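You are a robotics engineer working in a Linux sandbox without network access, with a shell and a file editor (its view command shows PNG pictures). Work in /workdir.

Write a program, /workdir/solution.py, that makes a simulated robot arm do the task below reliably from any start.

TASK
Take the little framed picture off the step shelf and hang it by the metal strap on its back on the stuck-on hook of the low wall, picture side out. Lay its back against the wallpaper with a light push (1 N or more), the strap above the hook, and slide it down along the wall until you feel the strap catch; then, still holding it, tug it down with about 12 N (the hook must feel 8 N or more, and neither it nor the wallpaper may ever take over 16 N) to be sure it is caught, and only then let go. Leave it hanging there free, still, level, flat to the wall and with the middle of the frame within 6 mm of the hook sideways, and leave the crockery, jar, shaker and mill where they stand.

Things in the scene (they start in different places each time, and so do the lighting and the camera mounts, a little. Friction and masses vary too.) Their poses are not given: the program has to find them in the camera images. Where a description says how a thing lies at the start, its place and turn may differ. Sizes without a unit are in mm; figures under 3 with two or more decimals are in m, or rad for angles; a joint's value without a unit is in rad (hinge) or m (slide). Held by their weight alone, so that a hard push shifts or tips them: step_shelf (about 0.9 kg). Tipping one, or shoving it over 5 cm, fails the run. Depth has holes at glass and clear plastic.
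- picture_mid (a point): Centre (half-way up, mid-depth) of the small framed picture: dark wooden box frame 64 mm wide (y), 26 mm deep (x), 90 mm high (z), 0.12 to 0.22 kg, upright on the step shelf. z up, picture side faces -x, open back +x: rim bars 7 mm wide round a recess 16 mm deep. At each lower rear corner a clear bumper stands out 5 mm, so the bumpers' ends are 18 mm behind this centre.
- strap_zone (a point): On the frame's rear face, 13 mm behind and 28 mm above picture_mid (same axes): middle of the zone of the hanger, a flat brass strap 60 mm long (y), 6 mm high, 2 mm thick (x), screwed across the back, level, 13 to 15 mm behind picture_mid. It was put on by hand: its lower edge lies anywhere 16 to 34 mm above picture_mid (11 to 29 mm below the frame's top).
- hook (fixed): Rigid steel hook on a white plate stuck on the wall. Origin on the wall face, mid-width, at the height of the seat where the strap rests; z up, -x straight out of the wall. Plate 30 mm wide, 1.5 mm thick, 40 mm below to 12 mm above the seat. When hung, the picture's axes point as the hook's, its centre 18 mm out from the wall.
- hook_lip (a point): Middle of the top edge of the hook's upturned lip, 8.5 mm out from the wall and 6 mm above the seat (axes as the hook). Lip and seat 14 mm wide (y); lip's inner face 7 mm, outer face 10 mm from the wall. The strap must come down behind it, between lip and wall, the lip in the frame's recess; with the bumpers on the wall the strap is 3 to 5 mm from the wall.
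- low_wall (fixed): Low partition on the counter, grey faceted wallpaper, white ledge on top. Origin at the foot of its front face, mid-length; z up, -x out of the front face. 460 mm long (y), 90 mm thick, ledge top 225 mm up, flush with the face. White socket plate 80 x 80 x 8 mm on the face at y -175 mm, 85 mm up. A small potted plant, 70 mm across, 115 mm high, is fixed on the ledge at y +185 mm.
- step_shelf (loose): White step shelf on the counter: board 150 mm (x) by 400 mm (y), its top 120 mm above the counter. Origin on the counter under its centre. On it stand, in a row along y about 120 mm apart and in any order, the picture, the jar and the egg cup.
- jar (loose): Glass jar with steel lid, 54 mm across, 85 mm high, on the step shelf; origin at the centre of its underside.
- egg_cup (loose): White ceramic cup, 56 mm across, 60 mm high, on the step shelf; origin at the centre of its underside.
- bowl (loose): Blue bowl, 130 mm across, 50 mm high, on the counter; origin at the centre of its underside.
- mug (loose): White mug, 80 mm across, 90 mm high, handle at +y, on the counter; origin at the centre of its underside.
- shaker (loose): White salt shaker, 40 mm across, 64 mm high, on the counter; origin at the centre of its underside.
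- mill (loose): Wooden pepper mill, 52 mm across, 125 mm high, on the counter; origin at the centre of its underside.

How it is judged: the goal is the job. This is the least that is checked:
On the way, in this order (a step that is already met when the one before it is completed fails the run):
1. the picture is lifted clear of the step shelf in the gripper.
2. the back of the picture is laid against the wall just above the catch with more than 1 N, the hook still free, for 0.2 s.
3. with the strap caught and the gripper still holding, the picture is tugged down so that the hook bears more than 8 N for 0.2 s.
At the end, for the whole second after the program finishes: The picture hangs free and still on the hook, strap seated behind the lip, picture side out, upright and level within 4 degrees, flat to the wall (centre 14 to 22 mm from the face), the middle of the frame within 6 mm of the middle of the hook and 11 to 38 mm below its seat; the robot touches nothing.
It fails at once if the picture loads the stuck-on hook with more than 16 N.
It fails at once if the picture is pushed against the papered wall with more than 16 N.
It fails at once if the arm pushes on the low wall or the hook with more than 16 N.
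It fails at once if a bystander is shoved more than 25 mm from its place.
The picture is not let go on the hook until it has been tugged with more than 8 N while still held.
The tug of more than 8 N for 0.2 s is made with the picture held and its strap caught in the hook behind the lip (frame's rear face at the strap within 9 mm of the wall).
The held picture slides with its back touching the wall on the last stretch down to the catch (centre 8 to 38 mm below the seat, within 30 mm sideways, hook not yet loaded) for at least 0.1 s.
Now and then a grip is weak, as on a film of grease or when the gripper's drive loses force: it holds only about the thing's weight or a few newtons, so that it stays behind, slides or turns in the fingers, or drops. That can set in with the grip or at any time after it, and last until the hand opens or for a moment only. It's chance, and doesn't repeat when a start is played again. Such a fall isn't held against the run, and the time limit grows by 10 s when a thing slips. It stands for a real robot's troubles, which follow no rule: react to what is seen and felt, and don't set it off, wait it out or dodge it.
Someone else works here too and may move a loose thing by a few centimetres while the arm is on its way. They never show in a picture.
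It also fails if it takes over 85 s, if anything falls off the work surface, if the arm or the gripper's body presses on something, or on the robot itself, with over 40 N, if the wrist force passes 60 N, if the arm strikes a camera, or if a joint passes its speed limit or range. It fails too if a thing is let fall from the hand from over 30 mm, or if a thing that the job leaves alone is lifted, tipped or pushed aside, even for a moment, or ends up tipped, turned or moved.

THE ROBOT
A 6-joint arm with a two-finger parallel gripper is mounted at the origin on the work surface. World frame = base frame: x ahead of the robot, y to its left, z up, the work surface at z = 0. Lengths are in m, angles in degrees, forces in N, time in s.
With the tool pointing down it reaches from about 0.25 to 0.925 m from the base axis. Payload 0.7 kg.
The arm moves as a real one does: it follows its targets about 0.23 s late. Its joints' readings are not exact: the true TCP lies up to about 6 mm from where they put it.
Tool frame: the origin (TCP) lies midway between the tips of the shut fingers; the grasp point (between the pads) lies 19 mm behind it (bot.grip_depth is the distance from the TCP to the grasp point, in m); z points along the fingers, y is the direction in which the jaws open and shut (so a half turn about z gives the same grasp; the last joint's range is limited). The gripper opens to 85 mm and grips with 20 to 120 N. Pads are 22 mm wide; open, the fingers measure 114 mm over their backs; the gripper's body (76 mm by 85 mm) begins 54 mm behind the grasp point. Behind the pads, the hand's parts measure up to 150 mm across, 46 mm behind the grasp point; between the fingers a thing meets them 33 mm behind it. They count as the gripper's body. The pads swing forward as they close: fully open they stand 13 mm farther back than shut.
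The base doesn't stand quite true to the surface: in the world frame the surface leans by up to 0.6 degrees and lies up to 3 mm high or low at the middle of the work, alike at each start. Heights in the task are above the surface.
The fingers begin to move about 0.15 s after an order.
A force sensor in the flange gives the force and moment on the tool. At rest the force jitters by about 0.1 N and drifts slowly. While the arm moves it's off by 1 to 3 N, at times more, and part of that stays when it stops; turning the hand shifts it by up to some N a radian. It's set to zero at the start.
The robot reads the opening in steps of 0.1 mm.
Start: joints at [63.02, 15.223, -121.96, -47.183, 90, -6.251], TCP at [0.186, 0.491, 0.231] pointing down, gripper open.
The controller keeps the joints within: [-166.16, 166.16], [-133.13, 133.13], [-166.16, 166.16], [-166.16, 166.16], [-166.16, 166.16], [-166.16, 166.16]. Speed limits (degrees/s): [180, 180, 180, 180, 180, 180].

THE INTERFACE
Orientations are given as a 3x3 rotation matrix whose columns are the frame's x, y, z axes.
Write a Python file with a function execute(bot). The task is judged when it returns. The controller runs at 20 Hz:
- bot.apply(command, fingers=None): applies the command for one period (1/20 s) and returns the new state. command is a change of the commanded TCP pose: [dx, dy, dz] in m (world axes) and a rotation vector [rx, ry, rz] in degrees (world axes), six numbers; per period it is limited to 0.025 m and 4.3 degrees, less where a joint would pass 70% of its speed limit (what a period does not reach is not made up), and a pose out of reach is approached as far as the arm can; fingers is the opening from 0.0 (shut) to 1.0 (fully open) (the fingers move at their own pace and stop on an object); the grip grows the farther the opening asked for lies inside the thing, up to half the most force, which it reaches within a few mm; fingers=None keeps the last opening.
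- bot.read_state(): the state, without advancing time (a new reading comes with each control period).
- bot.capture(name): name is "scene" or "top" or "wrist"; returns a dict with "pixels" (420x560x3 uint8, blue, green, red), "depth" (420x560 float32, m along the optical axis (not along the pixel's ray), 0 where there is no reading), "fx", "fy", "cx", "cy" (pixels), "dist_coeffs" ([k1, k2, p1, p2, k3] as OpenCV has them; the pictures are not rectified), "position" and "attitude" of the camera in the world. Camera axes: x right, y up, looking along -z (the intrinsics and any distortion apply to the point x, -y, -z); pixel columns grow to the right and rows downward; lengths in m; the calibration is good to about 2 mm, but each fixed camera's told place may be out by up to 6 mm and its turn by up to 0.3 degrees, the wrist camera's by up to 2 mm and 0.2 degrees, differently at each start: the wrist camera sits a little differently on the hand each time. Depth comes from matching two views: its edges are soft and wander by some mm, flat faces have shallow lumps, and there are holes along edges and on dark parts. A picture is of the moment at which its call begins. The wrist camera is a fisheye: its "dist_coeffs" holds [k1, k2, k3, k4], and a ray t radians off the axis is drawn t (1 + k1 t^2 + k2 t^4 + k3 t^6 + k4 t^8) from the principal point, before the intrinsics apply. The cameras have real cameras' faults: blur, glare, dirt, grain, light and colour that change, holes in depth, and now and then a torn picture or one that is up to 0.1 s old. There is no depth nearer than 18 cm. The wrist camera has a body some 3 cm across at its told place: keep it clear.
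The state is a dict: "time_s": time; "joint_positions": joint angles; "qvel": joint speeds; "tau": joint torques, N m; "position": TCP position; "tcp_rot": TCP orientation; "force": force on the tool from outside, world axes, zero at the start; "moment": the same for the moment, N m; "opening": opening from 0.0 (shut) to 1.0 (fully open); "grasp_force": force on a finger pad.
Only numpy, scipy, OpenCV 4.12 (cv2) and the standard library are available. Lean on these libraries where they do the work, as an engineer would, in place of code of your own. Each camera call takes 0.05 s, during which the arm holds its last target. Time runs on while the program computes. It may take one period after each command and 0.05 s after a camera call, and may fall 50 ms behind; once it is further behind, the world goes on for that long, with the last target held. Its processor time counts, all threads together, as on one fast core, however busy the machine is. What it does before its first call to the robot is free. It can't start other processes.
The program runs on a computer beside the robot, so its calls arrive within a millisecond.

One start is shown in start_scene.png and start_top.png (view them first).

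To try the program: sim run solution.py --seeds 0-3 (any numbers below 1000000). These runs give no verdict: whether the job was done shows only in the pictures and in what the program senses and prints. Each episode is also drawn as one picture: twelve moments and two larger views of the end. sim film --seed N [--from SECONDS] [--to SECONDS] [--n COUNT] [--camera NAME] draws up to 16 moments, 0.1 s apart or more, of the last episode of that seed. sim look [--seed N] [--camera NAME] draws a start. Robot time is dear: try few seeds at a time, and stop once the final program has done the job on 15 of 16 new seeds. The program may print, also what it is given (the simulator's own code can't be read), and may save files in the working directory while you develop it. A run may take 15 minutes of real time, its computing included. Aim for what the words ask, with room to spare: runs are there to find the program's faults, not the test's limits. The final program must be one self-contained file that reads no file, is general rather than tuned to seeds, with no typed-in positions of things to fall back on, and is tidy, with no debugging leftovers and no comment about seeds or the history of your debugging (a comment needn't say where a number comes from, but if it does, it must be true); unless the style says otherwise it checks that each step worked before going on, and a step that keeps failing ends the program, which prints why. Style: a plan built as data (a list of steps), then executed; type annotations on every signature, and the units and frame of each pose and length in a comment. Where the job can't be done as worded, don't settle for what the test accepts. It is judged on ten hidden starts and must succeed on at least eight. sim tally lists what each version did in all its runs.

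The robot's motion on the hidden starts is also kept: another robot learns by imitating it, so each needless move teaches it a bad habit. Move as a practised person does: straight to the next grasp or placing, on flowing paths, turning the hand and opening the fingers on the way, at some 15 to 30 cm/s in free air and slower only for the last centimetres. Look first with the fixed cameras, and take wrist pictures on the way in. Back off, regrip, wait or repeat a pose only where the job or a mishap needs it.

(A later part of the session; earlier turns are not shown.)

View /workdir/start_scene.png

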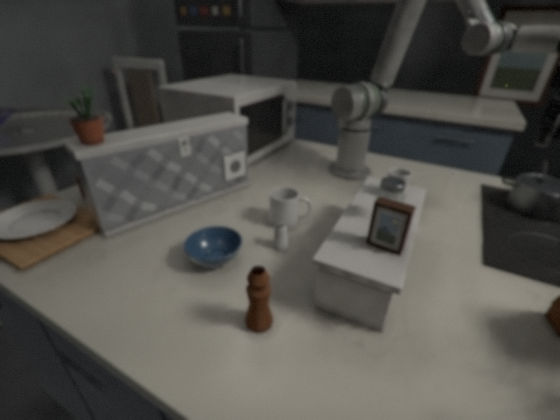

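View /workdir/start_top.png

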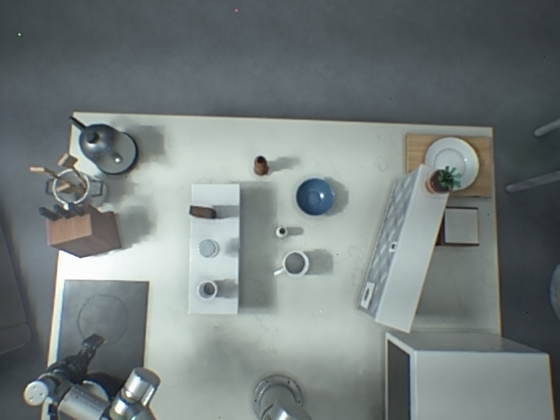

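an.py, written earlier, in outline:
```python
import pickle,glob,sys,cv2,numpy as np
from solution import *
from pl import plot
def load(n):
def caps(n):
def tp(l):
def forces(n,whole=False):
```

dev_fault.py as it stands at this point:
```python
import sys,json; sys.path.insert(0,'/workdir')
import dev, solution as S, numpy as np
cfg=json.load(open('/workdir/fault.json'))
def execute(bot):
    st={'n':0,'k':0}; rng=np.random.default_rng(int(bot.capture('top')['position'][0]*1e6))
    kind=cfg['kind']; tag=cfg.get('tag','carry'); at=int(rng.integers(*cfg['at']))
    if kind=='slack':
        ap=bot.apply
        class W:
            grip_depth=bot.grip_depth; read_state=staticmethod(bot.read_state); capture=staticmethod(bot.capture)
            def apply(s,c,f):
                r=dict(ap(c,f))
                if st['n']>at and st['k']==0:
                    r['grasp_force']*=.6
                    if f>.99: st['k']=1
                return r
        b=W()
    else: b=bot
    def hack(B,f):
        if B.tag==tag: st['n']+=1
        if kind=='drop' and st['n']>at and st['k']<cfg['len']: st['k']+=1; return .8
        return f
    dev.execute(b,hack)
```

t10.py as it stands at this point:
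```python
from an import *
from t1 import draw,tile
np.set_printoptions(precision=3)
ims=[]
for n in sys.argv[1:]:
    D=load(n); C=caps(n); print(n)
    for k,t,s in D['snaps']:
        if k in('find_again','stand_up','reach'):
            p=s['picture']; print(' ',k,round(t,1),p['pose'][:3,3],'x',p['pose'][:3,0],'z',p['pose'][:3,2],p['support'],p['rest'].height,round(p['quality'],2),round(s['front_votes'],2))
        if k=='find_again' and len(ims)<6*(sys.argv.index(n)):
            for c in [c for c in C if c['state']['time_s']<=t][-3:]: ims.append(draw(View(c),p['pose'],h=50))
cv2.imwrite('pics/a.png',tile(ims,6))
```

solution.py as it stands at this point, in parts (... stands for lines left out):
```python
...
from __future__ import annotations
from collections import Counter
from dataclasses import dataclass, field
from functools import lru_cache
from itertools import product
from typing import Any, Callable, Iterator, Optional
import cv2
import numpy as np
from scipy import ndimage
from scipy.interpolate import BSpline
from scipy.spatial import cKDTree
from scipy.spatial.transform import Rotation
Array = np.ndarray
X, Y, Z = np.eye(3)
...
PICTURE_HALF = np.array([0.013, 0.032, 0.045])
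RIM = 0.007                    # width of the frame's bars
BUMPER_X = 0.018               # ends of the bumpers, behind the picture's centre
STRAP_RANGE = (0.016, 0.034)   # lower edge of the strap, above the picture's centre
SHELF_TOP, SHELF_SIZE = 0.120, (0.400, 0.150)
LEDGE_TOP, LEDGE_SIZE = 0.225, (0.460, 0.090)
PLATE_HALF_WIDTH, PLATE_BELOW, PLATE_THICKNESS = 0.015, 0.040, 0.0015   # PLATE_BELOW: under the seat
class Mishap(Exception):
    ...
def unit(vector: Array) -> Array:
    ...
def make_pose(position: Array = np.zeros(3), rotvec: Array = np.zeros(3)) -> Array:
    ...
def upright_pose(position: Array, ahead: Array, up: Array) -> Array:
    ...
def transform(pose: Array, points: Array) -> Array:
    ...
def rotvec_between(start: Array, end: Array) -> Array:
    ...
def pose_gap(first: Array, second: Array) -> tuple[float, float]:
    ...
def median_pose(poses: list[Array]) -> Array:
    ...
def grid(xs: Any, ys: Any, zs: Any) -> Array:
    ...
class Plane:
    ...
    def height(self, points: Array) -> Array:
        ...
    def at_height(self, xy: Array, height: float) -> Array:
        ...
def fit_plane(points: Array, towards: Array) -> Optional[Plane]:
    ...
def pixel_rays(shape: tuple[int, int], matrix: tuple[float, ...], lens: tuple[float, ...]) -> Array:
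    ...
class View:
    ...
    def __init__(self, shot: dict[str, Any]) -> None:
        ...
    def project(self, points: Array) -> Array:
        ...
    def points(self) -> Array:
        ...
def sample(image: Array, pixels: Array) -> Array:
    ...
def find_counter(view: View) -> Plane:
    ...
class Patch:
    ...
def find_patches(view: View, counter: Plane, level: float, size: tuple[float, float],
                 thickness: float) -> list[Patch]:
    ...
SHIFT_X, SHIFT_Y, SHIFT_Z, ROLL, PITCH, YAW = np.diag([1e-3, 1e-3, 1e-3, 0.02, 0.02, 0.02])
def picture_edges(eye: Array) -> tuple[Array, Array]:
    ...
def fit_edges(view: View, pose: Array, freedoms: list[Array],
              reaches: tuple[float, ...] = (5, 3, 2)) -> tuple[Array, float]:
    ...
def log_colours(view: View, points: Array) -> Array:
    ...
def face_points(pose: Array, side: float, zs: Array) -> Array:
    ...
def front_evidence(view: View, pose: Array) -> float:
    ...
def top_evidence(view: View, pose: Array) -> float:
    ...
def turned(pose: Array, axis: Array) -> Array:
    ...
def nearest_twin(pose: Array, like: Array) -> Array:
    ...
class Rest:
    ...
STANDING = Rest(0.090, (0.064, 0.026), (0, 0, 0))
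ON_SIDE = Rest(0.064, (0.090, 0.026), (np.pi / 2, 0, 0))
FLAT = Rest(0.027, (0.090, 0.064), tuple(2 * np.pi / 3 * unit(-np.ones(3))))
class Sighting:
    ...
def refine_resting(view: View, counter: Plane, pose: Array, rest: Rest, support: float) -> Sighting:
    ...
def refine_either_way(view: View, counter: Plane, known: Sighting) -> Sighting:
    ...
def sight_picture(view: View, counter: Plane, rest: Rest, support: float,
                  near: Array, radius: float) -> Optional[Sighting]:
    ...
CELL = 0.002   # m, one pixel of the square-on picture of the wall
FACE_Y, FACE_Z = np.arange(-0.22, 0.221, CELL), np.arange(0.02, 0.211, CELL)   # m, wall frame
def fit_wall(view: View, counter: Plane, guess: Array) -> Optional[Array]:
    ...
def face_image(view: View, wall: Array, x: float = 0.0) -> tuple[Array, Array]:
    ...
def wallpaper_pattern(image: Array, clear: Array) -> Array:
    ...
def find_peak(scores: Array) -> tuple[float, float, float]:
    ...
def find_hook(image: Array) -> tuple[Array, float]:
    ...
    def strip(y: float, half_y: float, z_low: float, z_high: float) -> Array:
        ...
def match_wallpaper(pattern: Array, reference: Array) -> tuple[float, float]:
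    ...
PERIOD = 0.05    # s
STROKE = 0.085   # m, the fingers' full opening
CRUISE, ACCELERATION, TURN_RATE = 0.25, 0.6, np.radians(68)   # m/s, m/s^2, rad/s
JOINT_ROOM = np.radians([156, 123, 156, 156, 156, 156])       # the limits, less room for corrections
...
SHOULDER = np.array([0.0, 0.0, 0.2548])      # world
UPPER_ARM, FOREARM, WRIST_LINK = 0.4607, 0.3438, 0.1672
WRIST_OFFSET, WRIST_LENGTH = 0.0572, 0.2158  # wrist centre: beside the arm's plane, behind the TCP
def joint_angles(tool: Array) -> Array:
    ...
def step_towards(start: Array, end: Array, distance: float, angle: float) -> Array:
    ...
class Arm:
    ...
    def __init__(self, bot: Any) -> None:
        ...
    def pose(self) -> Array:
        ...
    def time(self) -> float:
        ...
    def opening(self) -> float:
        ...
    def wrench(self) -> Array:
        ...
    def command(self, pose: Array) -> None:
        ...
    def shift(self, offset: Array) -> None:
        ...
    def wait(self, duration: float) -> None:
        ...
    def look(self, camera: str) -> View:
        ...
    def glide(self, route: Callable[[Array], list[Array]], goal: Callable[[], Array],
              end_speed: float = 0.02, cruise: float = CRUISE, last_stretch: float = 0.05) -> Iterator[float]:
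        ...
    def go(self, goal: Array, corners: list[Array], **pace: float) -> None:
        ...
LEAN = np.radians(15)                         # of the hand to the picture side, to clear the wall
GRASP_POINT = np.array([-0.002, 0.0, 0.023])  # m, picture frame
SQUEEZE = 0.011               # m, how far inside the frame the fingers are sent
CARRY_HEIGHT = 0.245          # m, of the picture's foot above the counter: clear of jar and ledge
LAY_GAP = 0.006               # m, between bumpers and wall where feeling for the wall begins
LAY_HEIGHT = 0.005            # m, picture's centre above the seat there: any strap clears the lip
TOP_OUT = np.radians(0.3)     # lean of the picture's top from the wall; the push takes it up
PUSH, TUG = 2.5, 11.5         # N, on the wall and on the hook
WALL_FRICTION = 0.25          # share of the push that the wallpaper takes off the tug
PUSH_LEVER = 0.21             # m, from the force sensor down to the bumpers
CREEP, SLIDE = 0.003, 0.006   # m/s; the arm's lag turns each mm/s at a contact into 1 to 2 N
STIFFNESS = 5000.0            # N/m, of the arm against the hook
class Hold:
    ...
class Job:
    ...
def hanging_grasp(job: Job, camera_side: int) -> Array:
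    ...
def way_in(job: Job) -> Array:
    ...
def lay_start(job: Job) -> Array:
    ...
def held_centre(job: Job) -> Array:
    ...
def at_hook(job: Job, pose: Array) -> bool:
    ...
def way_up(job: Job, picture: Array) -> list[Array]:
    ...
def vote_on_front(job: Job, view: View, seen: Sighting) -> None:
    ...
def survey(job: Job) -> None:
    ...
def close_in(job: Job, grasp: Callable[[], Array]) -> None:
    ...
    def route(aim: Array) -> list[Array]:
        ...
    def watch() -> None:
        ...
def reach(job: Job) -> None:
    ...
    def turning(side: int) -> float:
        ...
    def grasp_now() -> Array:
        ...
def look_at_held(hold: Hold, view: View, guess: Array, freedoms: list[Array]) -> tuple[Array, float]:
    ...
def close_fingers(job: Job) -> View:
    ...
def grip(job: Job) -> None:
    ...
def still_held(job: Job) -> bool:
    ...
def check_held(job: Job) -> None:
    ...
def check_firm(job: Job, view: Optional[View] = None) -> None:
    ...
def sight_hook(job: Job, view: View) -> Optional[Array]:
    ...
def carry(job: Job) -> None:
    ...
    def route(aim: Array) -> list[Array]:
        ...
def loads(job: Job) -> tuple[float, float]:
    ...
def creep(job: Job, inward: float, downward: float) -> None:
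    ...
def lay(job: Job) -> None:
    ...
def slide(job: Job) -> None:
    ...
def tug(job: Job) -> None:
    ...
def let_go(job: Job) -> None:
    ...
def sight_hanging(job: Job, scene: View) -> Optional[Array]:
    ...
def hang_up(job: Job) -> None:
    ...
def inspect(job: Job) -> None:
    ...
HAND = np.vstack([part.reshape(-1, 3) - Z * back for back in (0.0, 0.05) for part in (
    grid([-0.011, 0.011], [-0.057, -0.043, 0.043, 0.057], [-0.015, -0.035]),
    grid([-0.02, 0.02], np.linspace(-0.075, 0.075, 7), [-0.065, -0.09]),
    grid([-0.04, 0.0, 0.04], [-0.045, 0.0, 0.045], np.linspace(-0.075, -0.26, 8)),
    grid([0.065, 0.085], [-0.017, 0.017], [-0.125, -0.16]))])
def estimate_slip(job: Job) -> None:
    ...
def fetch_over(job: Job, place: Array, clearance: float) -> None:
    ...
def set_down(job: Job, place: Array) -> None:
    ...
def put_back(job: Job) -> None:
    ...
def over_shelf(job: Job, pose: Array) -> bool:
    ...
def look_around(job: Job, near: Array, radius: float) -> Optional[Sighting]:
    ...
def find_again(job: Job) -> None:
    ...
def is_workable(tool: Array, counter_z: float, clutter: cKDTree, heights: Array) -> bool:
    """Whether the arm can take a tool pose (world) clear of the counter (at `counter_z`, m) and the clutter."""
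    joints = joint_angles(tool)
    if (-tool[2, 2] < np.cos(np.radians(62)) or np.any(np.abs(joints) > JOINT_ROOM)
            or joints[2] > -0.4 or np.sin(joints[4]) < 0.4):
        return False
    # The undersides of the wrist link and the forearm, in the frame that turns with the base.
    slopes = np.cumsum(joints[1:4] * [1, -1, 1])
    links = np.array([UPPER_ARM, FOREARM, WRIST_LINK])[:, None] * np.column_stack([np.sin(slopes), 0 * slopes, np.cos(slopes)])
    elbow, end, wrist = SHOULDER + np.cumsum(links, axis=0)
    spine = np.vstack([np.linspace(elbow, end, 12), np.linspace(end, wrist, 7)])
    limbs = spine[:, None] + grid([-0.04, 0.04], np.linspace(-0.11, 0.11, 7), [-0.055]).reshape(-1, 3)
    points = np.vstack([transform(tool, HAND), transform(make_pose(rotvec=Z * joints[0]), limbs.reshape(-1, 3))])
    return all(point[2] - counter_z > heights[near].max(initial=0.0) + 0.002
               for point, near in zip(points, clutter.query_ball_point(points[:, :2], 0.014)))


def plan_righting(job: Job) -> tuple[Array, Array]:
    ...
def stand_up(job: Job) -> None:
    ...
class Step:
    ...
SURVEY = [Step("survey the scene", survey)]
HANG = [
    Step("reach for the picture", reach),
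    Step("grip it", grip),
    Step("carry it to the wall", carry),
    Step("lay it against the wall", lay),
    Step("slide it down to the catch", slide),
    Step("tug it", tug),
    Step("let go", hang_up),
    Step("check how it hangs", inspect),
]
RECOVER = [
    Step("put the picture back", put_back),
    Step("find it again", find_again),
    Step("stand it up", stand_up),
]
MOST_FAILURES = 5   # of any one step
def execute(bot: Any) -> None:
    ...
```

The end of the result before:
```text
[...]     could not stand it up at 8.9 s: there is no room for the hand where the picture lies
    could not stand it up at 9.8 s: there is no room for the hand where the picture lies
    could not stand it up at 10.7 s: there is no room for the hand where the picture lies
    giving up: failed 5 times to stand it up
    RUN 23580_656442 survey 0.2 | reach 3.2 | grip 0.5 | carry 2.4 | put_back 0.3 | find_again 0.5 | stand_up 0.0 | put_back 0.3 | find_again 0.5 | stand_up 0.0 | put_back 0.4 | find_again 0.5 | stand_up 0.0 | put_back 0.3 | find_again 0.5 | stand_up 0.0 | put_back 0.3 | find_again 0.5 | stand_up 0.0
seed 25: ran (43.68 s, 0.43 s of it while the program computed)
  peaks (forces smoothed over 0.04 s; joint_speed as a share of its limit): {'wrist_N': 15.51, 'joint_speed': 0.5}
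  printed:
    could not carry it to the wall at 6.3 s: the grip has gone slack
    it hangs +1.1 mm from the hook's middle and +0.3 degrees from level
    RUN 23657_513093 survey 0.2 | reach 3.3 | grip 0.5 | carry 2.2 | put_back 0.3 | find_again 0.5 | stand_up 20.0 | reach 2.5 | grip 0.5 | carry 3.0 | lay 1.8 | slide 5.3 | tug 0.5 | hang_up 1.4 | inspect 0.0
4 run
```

```bash
cd /workdir; sed -i 's/6\*(sys.argv.index(n))/3*(sys.argv.index(n))/' t10.py; python3 t10.py 480123 661275 656442 513093 | grep -v stand_up | uniq -s 18 | head -30;  python3 an.py s 513093; sim film --seed 25 --from 6 --to 32 --n 16
```

View /workdir/pics/a.png

```text
480123
  reach 3.5 [0.524 0.149 0.162] x [-0.955  0.297  0.018] z [ 0.018 -0.003  1.   ] 0.12 0.09 0.54 9.05
  find_again 6.0 [ 0.577 -0.221  0.034] x [-0.557 -0.83   0.001] z [-0.83   0.557  0.011] 0.0 0.064 0.69 1.46
  find_again 6.8 [ 0.577 -0.221  0.034] x [-0.555 -0.832  0.   ] z [-0.832  0.555  0.011] 0.0 0.064 0.7 1.58
  find_again 7.8 [ 0.577 -0.221  0.035] x [-0.558 -0.83   0.   ] z [-0.83   0.558  0.011] 0.0 0.064 0.7 1.55
  find_again 8.6 [ 0.577 -0.221  0.034] x [-0.555 -0.832  0.   ] z [-0.832  0.555  0.012] 0.0 0.064 0.68 1.55
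  find_again 9.4 [ 0.577 -0.221  0.034] x [-0.551 -0.834  0.   ] z [-0.834  0.551  0.011] 0.0 0.064 0.73 1.54
661275
  reach 3.5 [0.609 0.253 0.162] x [ 0.639 -0.769 -0.013] z [0.023 0.003 1.   ] 0.12 0.09 0.75 8.08
  find_again 6.3 [0.68  0.121 0.014] x [ 0.007 -0.005  1.   ] z [ 0.999 -0.042 -0.007] 0.0 0.027 0.46 1.0
  find_again 7.2 [0.681 0.12  0.014] x [ 0.007 -0.004  1.   ] z [ 0.999 -0.04  -0.007] 0.0 0.027 0.45 1.0
  find_again 8.1 [0.681 0.12  0.014] x [ 0.007 -0.004  1.   ] z [ 0.999 -0.032 -0.007] 0.0 0.027 0.5 1.0
  find_again 9.0 [0.681 0.12  0.014] x [ 0.007 -0.004  1.   ] z [ 0.999 -0.036 -0.007] 0.0 0.027 0.45 1.0
  find_again 9.9 [0.681 0.121 0.014] x [ 0.007 -0.004  1.   ] z [ 0.999 -0.036 -0.007] 0.0 0.027 0.46 1.0
656442
  reach 3.5 [0.489 0.182 0.162] x [-0.76   0.649  0.014] z [ 0.016 -0.003  1.   ] 0.12 0.09 0.72 7.34
  find_again 7.2 [ 0.602 -0.171  0.025] x [-0.31  -0.951  0.   ] z [ 0.95  -0.31  -0.025] 0.0 0.064 0.8 1.0
  find_again 8.1 [ 0.602 -0.171  0.025] x [-0.311 -0.95   0.001] z [ 0.95  -0.311 -0.025] 0.0 0.064 0.84 1.0
  find_again 8.9 [ 0.602 -0.171  0.025] x [-0.31  -0.951  0.001] z [ 0.951 -0.309 -0.025] 0.0 0.064 0.83 1.0
  find_again 9.8 [ 0.602 -0.171  0.025] x [-0.31  -0.951  0.   ] z [ 0.95  -0.31  -0.026] 0.0 0.064 0.84 1.0
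  find_again 10.7 [ 0.602 -0.171  0.025] x [-0.312 -0.95   0.   ] z [ 0.95  -0.312 -0.025] 0.0 0.064 0.85 1.0
513093
  reach 3.6 [0.569 0.242 0.16 ] x [-0.599  0.8    0.01 ] z [ 0.015 -0.002  1.   ] 0.12 0.09 0.86 9.22
  find_again 7.1 [ 0.535 -0.112  0.025] x [-0.831 -0.556  0.016] z [ 0.556 -0.831 -0.019] 0.0 0.064 0.79 1.0
  reach 29.7 [0.563 0.218 0.16 ] x [ 0.999  0.044 -0.019] z [0.018 0.002 1.   ] 0.12 0.09 0.97 1.56
513093 side 1 touch [-2.1  0.2  2.7] end [ -1.9   0.7 -28.2] push 2.4..5.4 fric 1.5 tug max [ 9.9 -5.2 12.6] lat min -6.2 end [ 9.8 -6.  12.5] look [-0.2 -0.  -0.5] [-0.   0.8 -0. ]
picture: /workdir/pics/part_3_25.png
```

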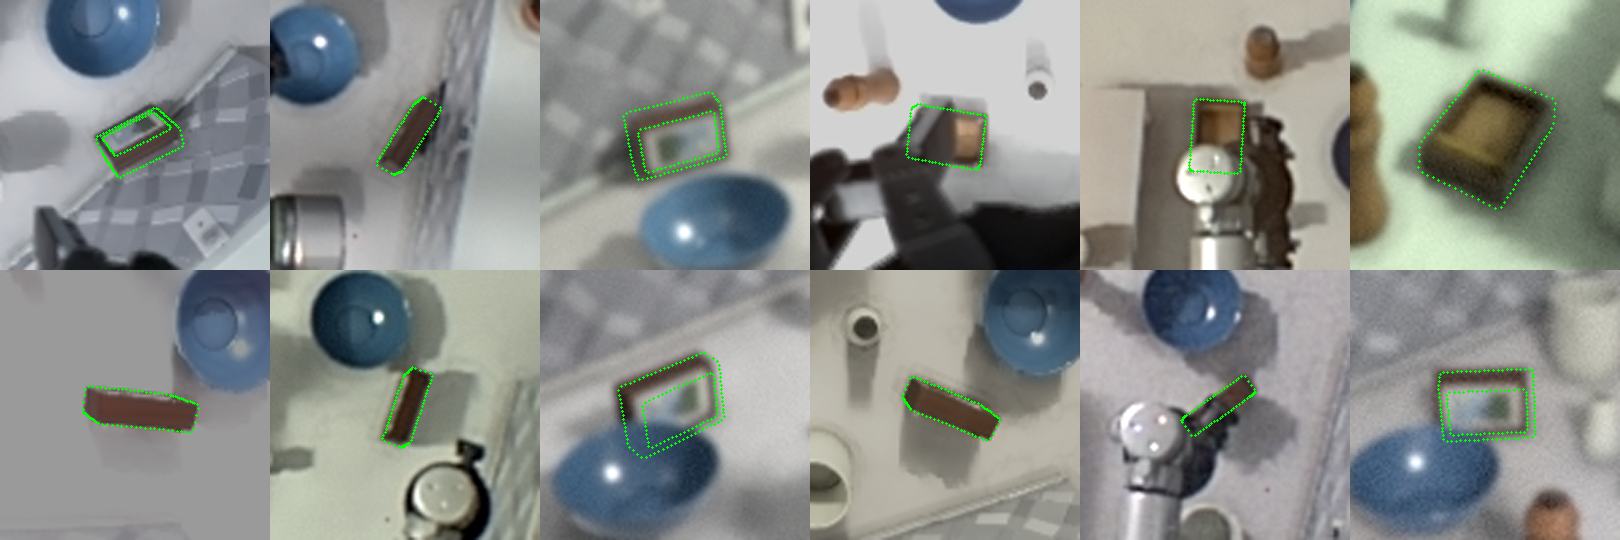

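```bash
cd /workdir; cat > t13.py <<'E'
from an import *
import solution as S
np.set_printoptions(precision=3)
class B: grip_depth=.0187
class A: bot=B
for n in sys.argv[1:]:
    D=load(n); t,s=[(t,s) for k,t,s in D['snaps'] if k=='find_again'][0]; j=Job(A()); j.__dict__.update(s); j.picture=Sighting(**s['picture']); j.arm.target=tp([l for l in D['log'] if l['time_s']<t][-1])
    print(n); orig=S.is_workable
    def w(tool,cz,cl,h,*a):
        r=orig(tool,cz,cl,h,*a)
        if tool[2,3]<.1:
            P=transform(tool,HAND); bad=[(HAND[i],round(h[k].max(initial=0),3)) for i,k in enumerate(cl.query_ball_point(P[:,:2],.014)) if P[i,2]-cz<=h[k].max(initial=0)+.002]
            print('  ',r,tool[:3,2],np.degrees(joint_angles(tool)).round(),len(bad),bad[:2])
        return r
    S.is_workable=w
    try: g,p=plan_righting(j); print(p[2,:3])
    except Mishap as e: print(e)
    S.is_workable=orig
E
python3 t13.py 661275 656442 513093
```

View /workdir/pics/part_3_25.png

```text
661275
   False [-0.007  0.005 -1.   ] [   5.   54. -100.  -64.   90.    8.] 5 [(array([-0.02 , -0.075, -0.065]), np.float64(0.12)), (array([ 0.02 , -0.075, -0.065]), np.float64(0.102))]
   False [ 0.494 -0.017 -0.87 ] [   7.   64. -111. -115.   86.    8.] 7 [(array([-0.02 , -0.075, -0.065]), np.float64(0.12)), (array([ 0.02 , -0.075, -0.065]), np.float64(0.12))]
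   False [-0.505  0.025 -0.862] [  4.  57. -74. -11.  94.   6.] 5 [(array([-0.02 , -0.075, -0.065]), np.float64(0.1)), (array([-0.02 , -0.075, -0.09 ]), np.float64(0.102))]
   False [ 0.702 -0.027 -0.712] [   7.   73. -110. -137.   83.    7.] 6 [(array([-0.02 , -0.075, -0.065]), np.float64(0.115)), (array([ 0.02 , -0.075, -0.065]), np.float64(0.12))]
   False [-0.711  0.033 -0.702] [  4.  65. -53.  17.  95.   4.] 12 [(array([-0.02 , -0.075, -0.065]), np.float64(0.102)), (array([ 0.02,  0.05, -0.09]), np.float64(0.109))]
   False [-0.007  0.005 -1.   ] [   5.   54. -100.  -64.   90. -172.] 5 [(array([-0.02 ,  0.075, -0.065]), np.float64(0.102)), (array([ 0.02 ,  0.075, -0.065]), np.float64(0.12))]
   False [-0.505  0.025 -0.862] [   4.   57.  -74.  -11.   94. -174.] 5 [(array([ 0.02 ,  0.075, -0.065]), np.float64(0.1)), (array([ 0.02 ,  0.075, -0.09 ]), np.float64(0.102))]
   False [ 0.494 -0.017 -0.87 ] [   7.   64. -111. -115.   86. -172.] 7 [(array([-0.02 ,  0.075, -0.065]), np.float64(0.12)), (array([ 0.02 ,  0.075, -0.065]), np.float64(0.12))]
   False [-0.711  0.033 -0.702] [   4.   65.  -53.   17.   95. -176.] 12 [(array([ 0.02 ,  0.075, -0.065]), np.float64(0.102)), (array([-0.02, -0.05, -0.09]), np.float64(0.109))]
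   False [ 0.702 -0.027 -0.712] [   7.   73. -110. -137.   83. -173.] 6 [(array([-0.02 ,  0.075, -0.065]), np.float64(0.12)), (array([ 0.02 ,  0.075, -0.065]), np.float64(0.115))]
there is no room for the hand where the picture lies
656442
   False [-0.024  0.008 -1.   ] [ -21.   49. -112.  -69.   90.   -3.] 0 []
   False [ 0.454 -0.149 -0.878] [ -22.   60. -125. -124.   92.   -3.] 0 []
   False [-0.496  0.162 -0.853] [-21.  51. -85. -14.  89.  -2.] 0 []
   False [ 0.655 -0.214 -0.725] [ -22.   71. -124. -149.   93.   -3.] 0 []
   False [-0.689  0.225 -0.689] [-20.  58. -67.  12.  88.  -2.] 1 [(array([ 0.011, -0.057, -0.015]), np.float64(0.038))]
   False [-0.024  0.008 -1.   ] [ -21.   49. -112.  -69.   90.  177.] 0 []
   False [-0.496  0.162 -0.853] [-21.  51. -85. -14.  89. 178.] 0 []
   False [ 0.454 -0.149 -0.878] [ -22.   60. -125. -124.   92.  177.] 0 []
   False [-0.689  0.225 -0.689] [-20.  58. -67.  12.  88. 178.] 1 [(array([-0.011,  0.057, -0.015]), np.float64(0.038))]
   False [ 0.655 -0.214 -0.725] [ -22.   71. -124. -149.   93.  177.] 0 []
there is no room for the hand where the picture lies
513093
   False [-0.024  0.007 -1.   ] [ -18.   46. -126.  -80.   90.   38.] 0 []
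   True [ 0.257 -0.409 -0.875] [  -9.   58. -134. -122.   69.   43.] 0 []
   False [-0.299  0.422 -0.856] [ -24.   43. -107.  -33.  105.   29.] 0 []
   False [ 0.376 -0.582 -0.721] [  -5.   68. -133. -142.   57.   42.] 0 []
   False [-0.41   0.593 -0.693] [-26.  47. -95. -10. 110.  22.] 14 [(array([ 0.04 ,  0.045, -0.181]), np.float64(0.222)), (array([ 0.04 ,  0.045, -0.207]), np.float64(0.229))]
   False [-0.024  0.007 -1.   ] [ -18.   46. -126.  -80.   90. -142.] 0 []
   False [-0.299  0.422 -0.856] [ -24.   43. -107.  -33.  105. -151.] 0 []
   True [ 0.257 -0.409 -0.875] [  -9.   58. -134. -122.   69. -137.] 0 []
   False [-0.41   0.593 -0.693] [ -26.   47.  -95.  -10.  110. -158.] 13 [(array([-0.04 , -0.045, -0.181]), np.float64(0.222)), (array([-0.04 , -0.045, -0.207]), np.float64(0.229))]
   False [ 0.376 -0.582 -0.721] [  -5.   68. -133. -142.   57. -138.] 0 []
[-0.    -1.    -0.015]
```

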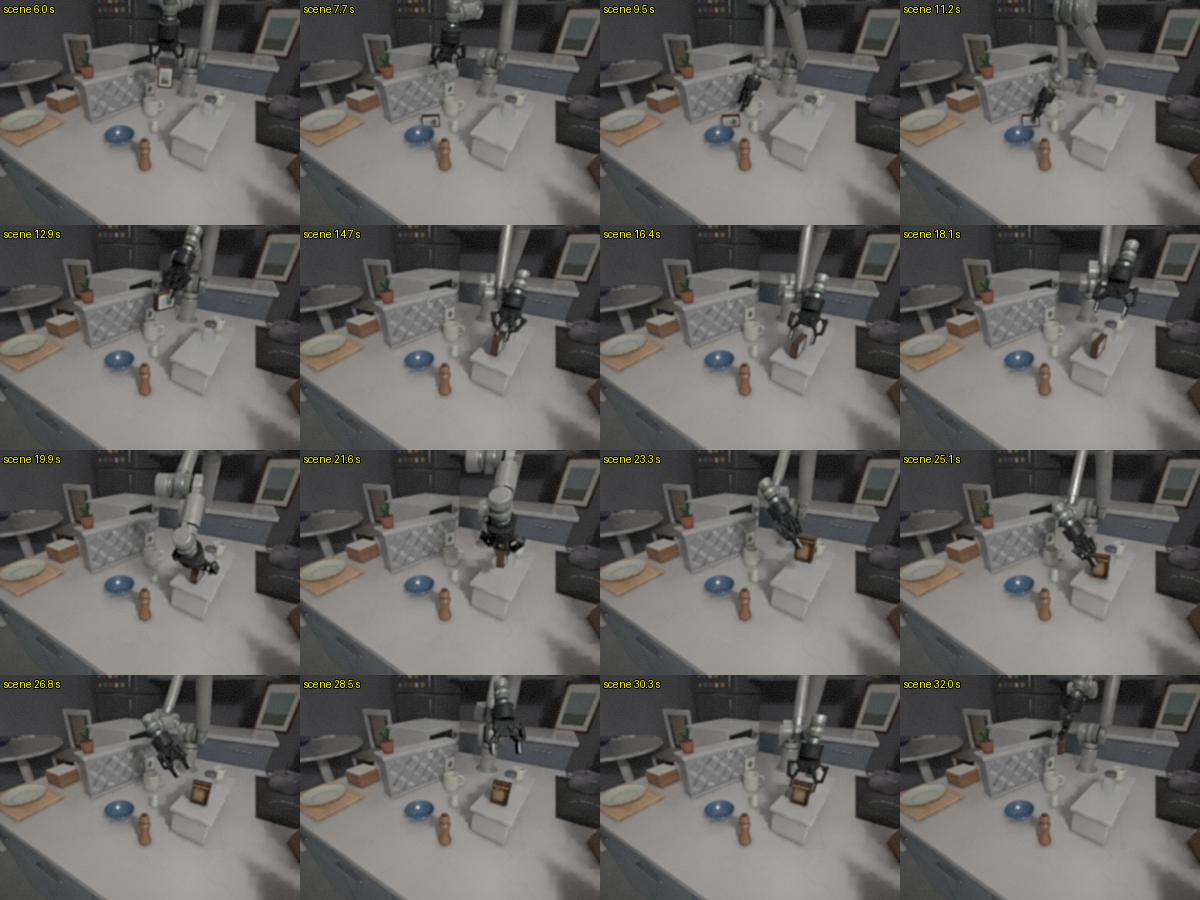

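```bash
cd /workdir; python3 - <<'E'
from an import *
im=np.full((700,1400,3),255,np.uint8)
for n in ('513093','642071','761413'):
  for c in caps(n)[-2:]:
    v=View(c); q=np.radians(c['state']['joint_positions']); P=v.cloud.reshape(-1,3); P=P[np.isfinite(P[:,0])]; P=transform(make_pose(rotvec=-Z*q[0]),P); P=P[(P[:,2]>.3)&(abs(P[:,1])<.2)]
    sl=np.cumsum(q[1:4]*[1,-1,1]); L=np.array([UPPER_ARM,FOREARM,WRIST_LINK])[:,None]*np.c_[np.sin(sl),0*sl,np.cos(sl)]; e,en,w=SHOULDER+np.cumsum(L,0); P=P-en
    for p in P: cv2.circle(im,(int(350+p[0]*1000),int(350-p[1]*1000)),1,(255,0,0) if c['name']=='top' else (0,0,255),-1); cv2.circle(im,(int(1050+p[0]*1000),int(400-p[2]*1000)),1,(255,0,0) if c['name']=='top' else (0,0,255),-1)
for k in range(0,1400,50): cv2.line(im,(k,0),(k,700),(200,)*3); cv2.line(im,(0,k),(1400,k),(200,)*3)
cv2.circle(im,(350,350),5,(0,200,0),-1);cv2.circle(im,(1050,400),5,(0,200,0),-1)
cv2.imwrite('pics/a.png',im)
E
```

View /workdir/pics/a.png

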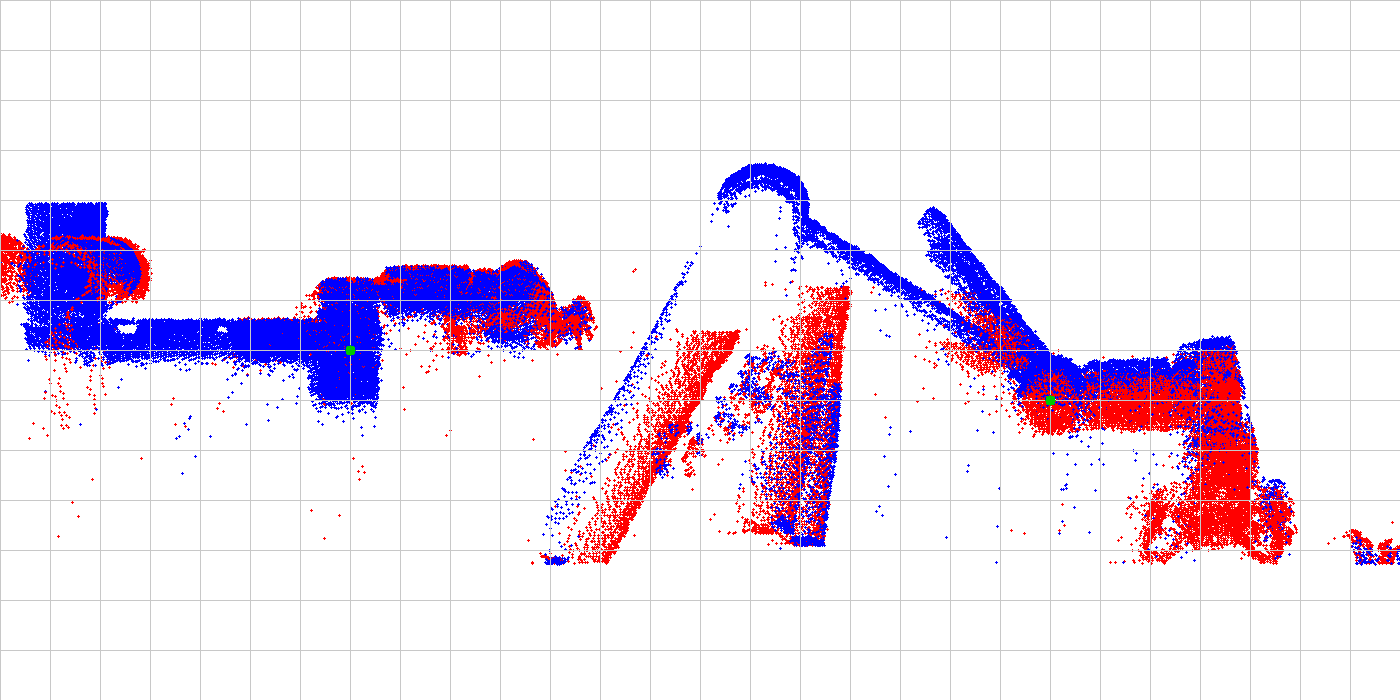

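```bash
cd /workdir; python3 - <<'E'
s=open('p4.py').read()
a=s.index('    spine = np.vstack'); b=s.index('    return all(point[2]')
s=s[:a]+'''    limbs = np.vstack([
        (np.linspace(start, stop, 9)[:, None] + grid([-0.035, 0.035], ys, [-0.042]).reshape(-1, 3)).reshape(-1, 3)
        for start, stop, ys in ((elbow, end, [-0.02, 0.01, 0.04]), (end, end, np.linspace(-0.065, 0.08, 7)),
                                (end, wrist, [0.02, 0.057, 0.095]))])
    points = np.vstack([transform(tool, HAND), transform(make_pose(rotvec=Z * joints[0]), limbs)])
'''+s[b:]
open('p4.py','w').write(s)
s=open('dev_fault.py').read()
s=s.replace("        return f\n","        if kind=='weak' and st['n']>at and st['k']==0:\n            if f>.99: st['k']=1\n            else: return cfg['mm']/85\n        return f\n")
open('dev_fault.py','w').write(s)
E
cat p1.py p2.py p3.py p4.py > solution.py; python3 t13.py 656442 | cut -c1-80
echo '{"kind":"weak","tag":"slide","at":[20,21],"mm":63.75}' > fault.json; sim run dev_fault.py --seeds 26-27 | grep -v drawn; python3 an.py w -2; cp pics/f.png pics/f1.png
echo '{"kind":"slack","tag":"lay","at":[20,24]}' > fault.json; sim run dev_fault.py --seeds 28-28 | grep -v drawn
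echo '{"kind":"drop","tag":"slide","at":[25,30],"len":8}' > fault.json; sim run dev_fault.py --seeds 29-29 | grep -v drawn;  python3 an.py w -4; python3 an.py s -4
```

View /workdir/pics/f.png

```text
656442
   True [-0.024  0.008 -1.   ] [ -21.   49. -112.  -69.   90.   -3.] 0 []
   True [ 0.454 -0.149 -0.878] [ -22.   60. -125. -124.   92.   -3.] 0 []
   True [-0.496  0.162 -0.853] [-21.  51. -85. -14.  89.  -2.] 0 []
   False [ 0.655 -0.214 -0.725] [ -22.   71. -124. -149.   93.   -3.] 0 []
   False [-0.689  0.225 -0.689] [-20.  58. -67.  12.  88.  -2.] 1 [(array([ 0.01
   False [-0.024  0.008 -1.   ] [ -21.   49. -112.  -69.   90.  177.] 0 []
   False [-0.496  0.162 -0.853] [-21.  51. -85. -14.  89. 178.] 0 []
   False [ 0.454 -0.149 -0.878] [ -22.   60. -125. -124.   92.  177.] 0 []
   False [-0.689  0.225 -0.689] [-20.  58. -67.  12.  88. 178.] 1 [(array([-0.01
   False [ 0.655 -0.214 -0.725] [ -22.   71. -124. -149.   93.  177.] 0 []
[-0.016 -0.004  1.   ]
seed 26: ran (22.0 s)
  peaks (forces smoothed over 0.04 s; joint_speed as a share of its limit): {'wrist_N': 9.74, 'joint_speed': 0.25}
  printed:
    it hangs -1.7 mm from the hook's middle and +0.2 degrees from level
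    RUN 23773_803370 survey 0.1 | reach 2.9 | grip 0.5 | carry 3.1 | lay 2.7 | slide 3.5 | tug 6.3 | hang_up 1.4 | inspect 0.1
seed 27: ran (35.02 s, 0.52 s of it while the program computed)
  peaks (forces smoothed over 0.04 s; joint_speed as a share of its limit): {'wrist_N': 6.22, 'joint_speed': 0.36}
  printed:
    could not slide it down to the catch at 11.6 s: the picture caught too high for the strap to be in the hook
    could not stand it up at 20.6 s: there is no room for the hand where the picture lies
    could not stand it up at 21.4 s: there is no room for the hand where the picture lies
    could not stand it up at 22.2 s: there is no room for the hand where the picture lies
    could not stand it up at 23.1 s: there is no room for the hand where the picture lies
    could not find it again at 25.9 s: the picture is nowhere to be seen
    could not find it again at 27.9 s: the picture is nowhere to be seen
    could not find it again at 29.9 s: the picture is nowhere to be seen
    could not find it again at 31.8 s: the picture is nowhere to be seen
    could not find it again at 33.6 s: the picture is nowhere to be seen
    giving up: failed 5 times to find it again
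    RUN 23810_532413 survey 0.1 | reach 3.1 | grip 0.5 | carry 3.8 | lay 2.0 | slide 2.0 | put_back 7.4 | find_again 1.6 | stand_up 0.0 | put_back 0.3 | find_again 0.5 | stand_up 0.0 | put_back 0.3 | find_again 0.5 | stand_up 0.0 | put_back 0.3 | find_again 0.5 | stand_up 0.0 | put_back 0.3 | find_again 2.5 | put_back 0.4 | find_again 1.7 | put_back 0.4 | find_again 1.6 | put_back 0.3 | find_again 1.6 | put_back 0.3 | find_again 1.4
2 run
seed 28: ran (32.0 s, 0.05 s of it while the program computed)
  peaks (forces smoothed over 0.04 s; joint_speed as a share of its limit): {'wrist_N': 13.83, 'joint_speed': 0.26}
  printed:
    could not lay it against the wall at 8.0 s: the grip has gone slack
    it hangs +1.1 mm from the hook's middle and +1.0 degrees from level
    RUN 23883_755176 survey 0.1 | reach 2.6 | grip 0.5 | carry 3.5 | lay 1.3 | put_back 6.0 | find_again 1.6 | stand_up 0.0 | reach 1.1 | grip 0.4 | carry 3.4 | lay 2.1 | slide 5.6 | tug 1.0 | hang_up 1.4 | inspect 0.1
1 run
seed 29: ran (27.52 s, 0.12 s of it while the program computed)
  peaks (forces smoothed over 0.04 s; joint_speed as a share of its limit): {'wrist_N': 13.03, 'joint_speed': 0.45}
  printed:
    could not slide it down to the catch at 12.4 s: the picture caught too high for the strap to be in the hook
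    could not put the picture back at 13.3 s: the picture has slipped out of the fingers
    it hangs -0.8 mm from the hook's middle and -0.2 degrees from level
    RUN 23944_794081 survey 0.2 | reach 3.9 | grip 0.5 | carry 3.3 | lay 3.0 | slide 1.6 | put_back 0.8 | put_back 0.3 | find_again 0.4 | stand_up 0.0 | reach 1.1 | grip 0.4 | carry 0.7 | lay 2.8 | slide 4.6 | tug 1.0 | hang_up 1.3 | inspect 0.1
1 run
23773_803370 side -1 touch [ 0.4 -0.1  1.1] end [  0.5  -1.9 -35.4] push -0.1..3.1 fric 0.3 tug max [ 2.1  1.4 10.7] lat min -2.0 end [ 2.  -1.8 10.5] look [ 1.9 -0.  -2.2] [-0.   0.5  0. ]
23810_532413 -
23883_755176 side 1 touch [-1.3 -0.   2.2] end [ -1.3   0.8 -30.2] push 2.3..5.3 fric 1.5 tug max [ 8.3 -3.5 12.6] lat min -5.0 end [ 8.2 -4.6 12.3] look [-0.6  0.  -3. ] [ 0.  -0.1  0. ]
23944_794081 side -1 touch [0.9 0.1 0.6] end [  1.2   0.6 -26.2] push 2.1..4.7 fric 2.1 tug max [ 6.3 -4.6 11.8] lat min -6.4 end [ 6.1 -6.2 11.7] look [ 1.1  0.  -0.9] [ 0.  -0.4 -0. ]
```

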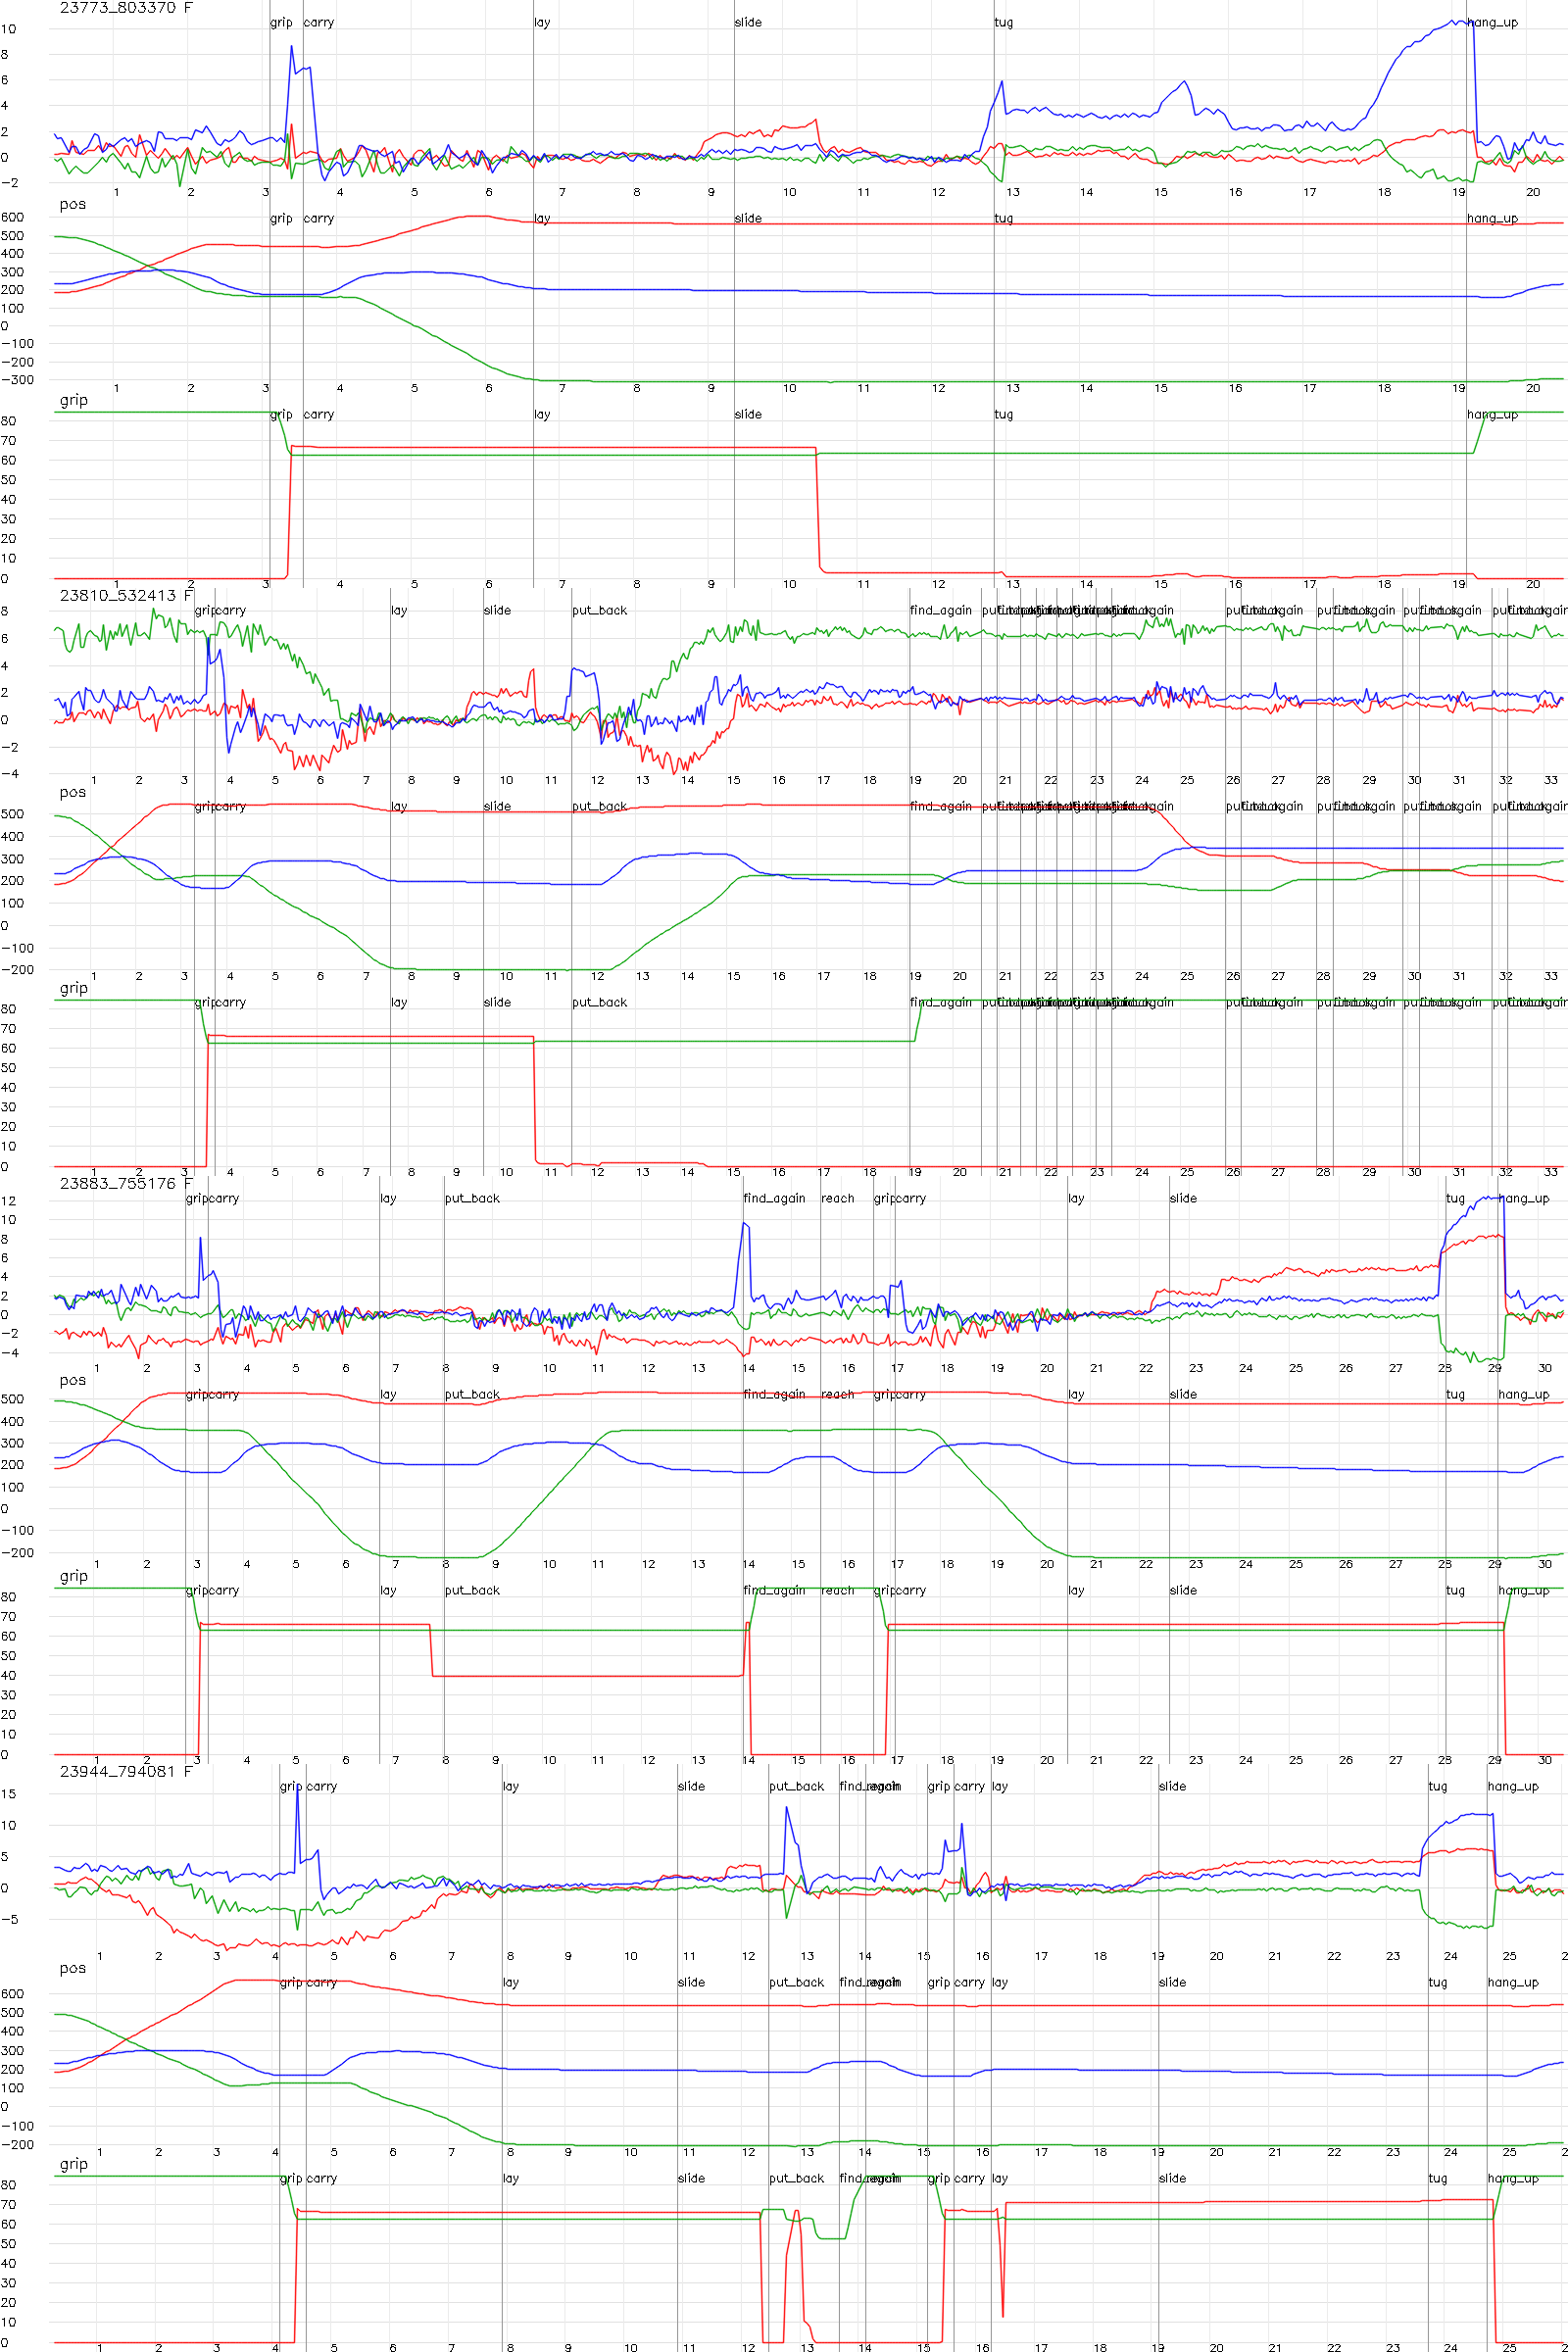

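```bash
cd /workdir; cat > t14.py <<'E'
from an import *
import os
for f in sorted(glob.glob('runs/*.log')):
    n=f[5:-4]; D=load(n); sn=D['snaps']; ks=[k for k,_,_ in sn]
    if 'slide' not in ks or n[:5] in('22727','23338','23944'): continue
    i=ks.index('slide'); s=sn[i][2]; tr=sn[i-4][0:2]; tg=sn[i-3][1]; p=sn[i-4][2]['picture']['pose']
    L=[l for l in D['log'] if l['tag']=='lay' and l['time_s']>tg]; H=s['hook']; push=np.array([(l['moment']-s['tare'][3:])@H[:3,1]/.21 for l in L]); k=np.argmax(push[7:]>.6)+7
    touch=(np.linalg.inv(H)@tp(L[k])@s['held'])[0,3]*1e3+18; o=[];d=[]
    for c in [c for c in caps(n) if c['tag']=='reach' and c['state']['time_s']<=tr[1]][-5:]:
        v=View(c); cn=find_counter(v); e=refine_resting(v,cn,p,STANDING,.12); o.append(touch+(np.linalg.inv(p)@e.pose)[0,3]*1e3)
        ps=[q for q in find_patches(v,cn,.21,(.064,.026),.01) if pose_gap(q.pose,p)[0]<.06 and q.misfit<.015]; d.append(touch+(np.linalg.inv(p)@ps[0].pose)[0,3]*1e3 if ps else np.nan)
    print(n,int(np.sign(s['held'][0,0])),'%.1f'%touch,np.array(o),np.array(d))
E
python3 t14.py | sort -k2,2
```

```text
22539_682247 -1 2.5 [0.1 0.3 0.4 0.3 0.2] [-0.4  0.9  2.2  8.3  nan]
22678_545355 -1 3.2 [-0.6  1.4  1.4 -0.1  0.9] [1.  1.8 1.  7.3 nan]
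22679_417154 -1 4.7 [ 0.5  1.2  1.3 -0.4  0.4] [0.9 2.5 2.7 2.3 nan]
22723_741327 -1 3.3 [0.3 0.9 1.5 1.4 1.1] [1.7 1.9 2.9 7.7 nan]
22724_541238 -1 2.2 [0.2 0.3 0.7 0.7 0.6] [nan 3.2 1.4 2.9 nan]
23006_748241 -1 0.6 [ 0.7 -5.   0.4  1.3  0.6] [0.3 1.3 1.6 3.1 nan]
23007_621330 -1 0.4 [0.3 0.6 0.7 0.8 0.4] [0.7 2.  2.5 2.5 nan]
23007_788213 -1 0.6 [0.  0.3 0.5 0.7 0.6] [1.3 2.9 2.  2.6 nan]
23131_532030 -1 0.7 [-1.5 -1.8  1.4  0.9  0.6] [1.8 1.5 2.9 2.6 nan]
23291_642071 -1 0.5 [3.5 3.9 0.7 0.7 0.5] [6.6 nan 3.3 3.2 nan]
23303_761413 -1 0.3 [4.2 3.1 1.2 1.2 0.2] [5.4 nan 1.7 7.5 nan]
23773_803370 -1 0.4 [5.6 1.3 1.  1.2 0.6] [-1.   1.6  0.1  1.5  nan]
22539_428242 1 0.9 [-0.6 -0.9  2.9  1.5 -1.9] [-2.  -2.2 -2.   nan  nan]
22542_610140 1 -2.1 [-2.8 -3.  -1.5 -1.8 -1.7] [-2.9 -2.8 -2.   nan  nan]
22543_541406 1 0.7 [-0.6  0.3  0.4  3.8 -0.7] [-1.3 -0.8 -0.6 -0.5  nan]
22678_814095 1 -0.3 [-1.2 -0.5 -0.4  3.  -0.6] [-1.8 -1.7 -1.8  nan  nan]
22682_453119 1 -0.3 [ 1.2  0.4 -1.2 -0.2 -0.3] [ 0.1 -0.6 -1.2 -1.1  nan]
22721_806166 1 -0.1 [ 1.1  0.2 -2.   0.1  0.3] [ nan  0.3 -0.7 -0.8  nan]
23005_511284 1 0.3 [-1.5 -1.  -0.3 -0.1  0.3] [-1.5 -1.4 -1.4 -0.9  nan]
23657_513093 1 -2.1 [-2.  -1.7 -1.8 -1.4 -2.1] [-1.6 -2.  -2.   nan  nan]
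23810_532413 1 -1.3 [-0.7 -0.8 -1.4 -0.9 -1.2] [-0.9 -1.8 -2.1 -1.4  nan]
23883_755176 1 -1.3 [-2.3 -3.4 -0.4  1.1 -1.3] [-4.2  nan -2.1 -2.   nan]
```

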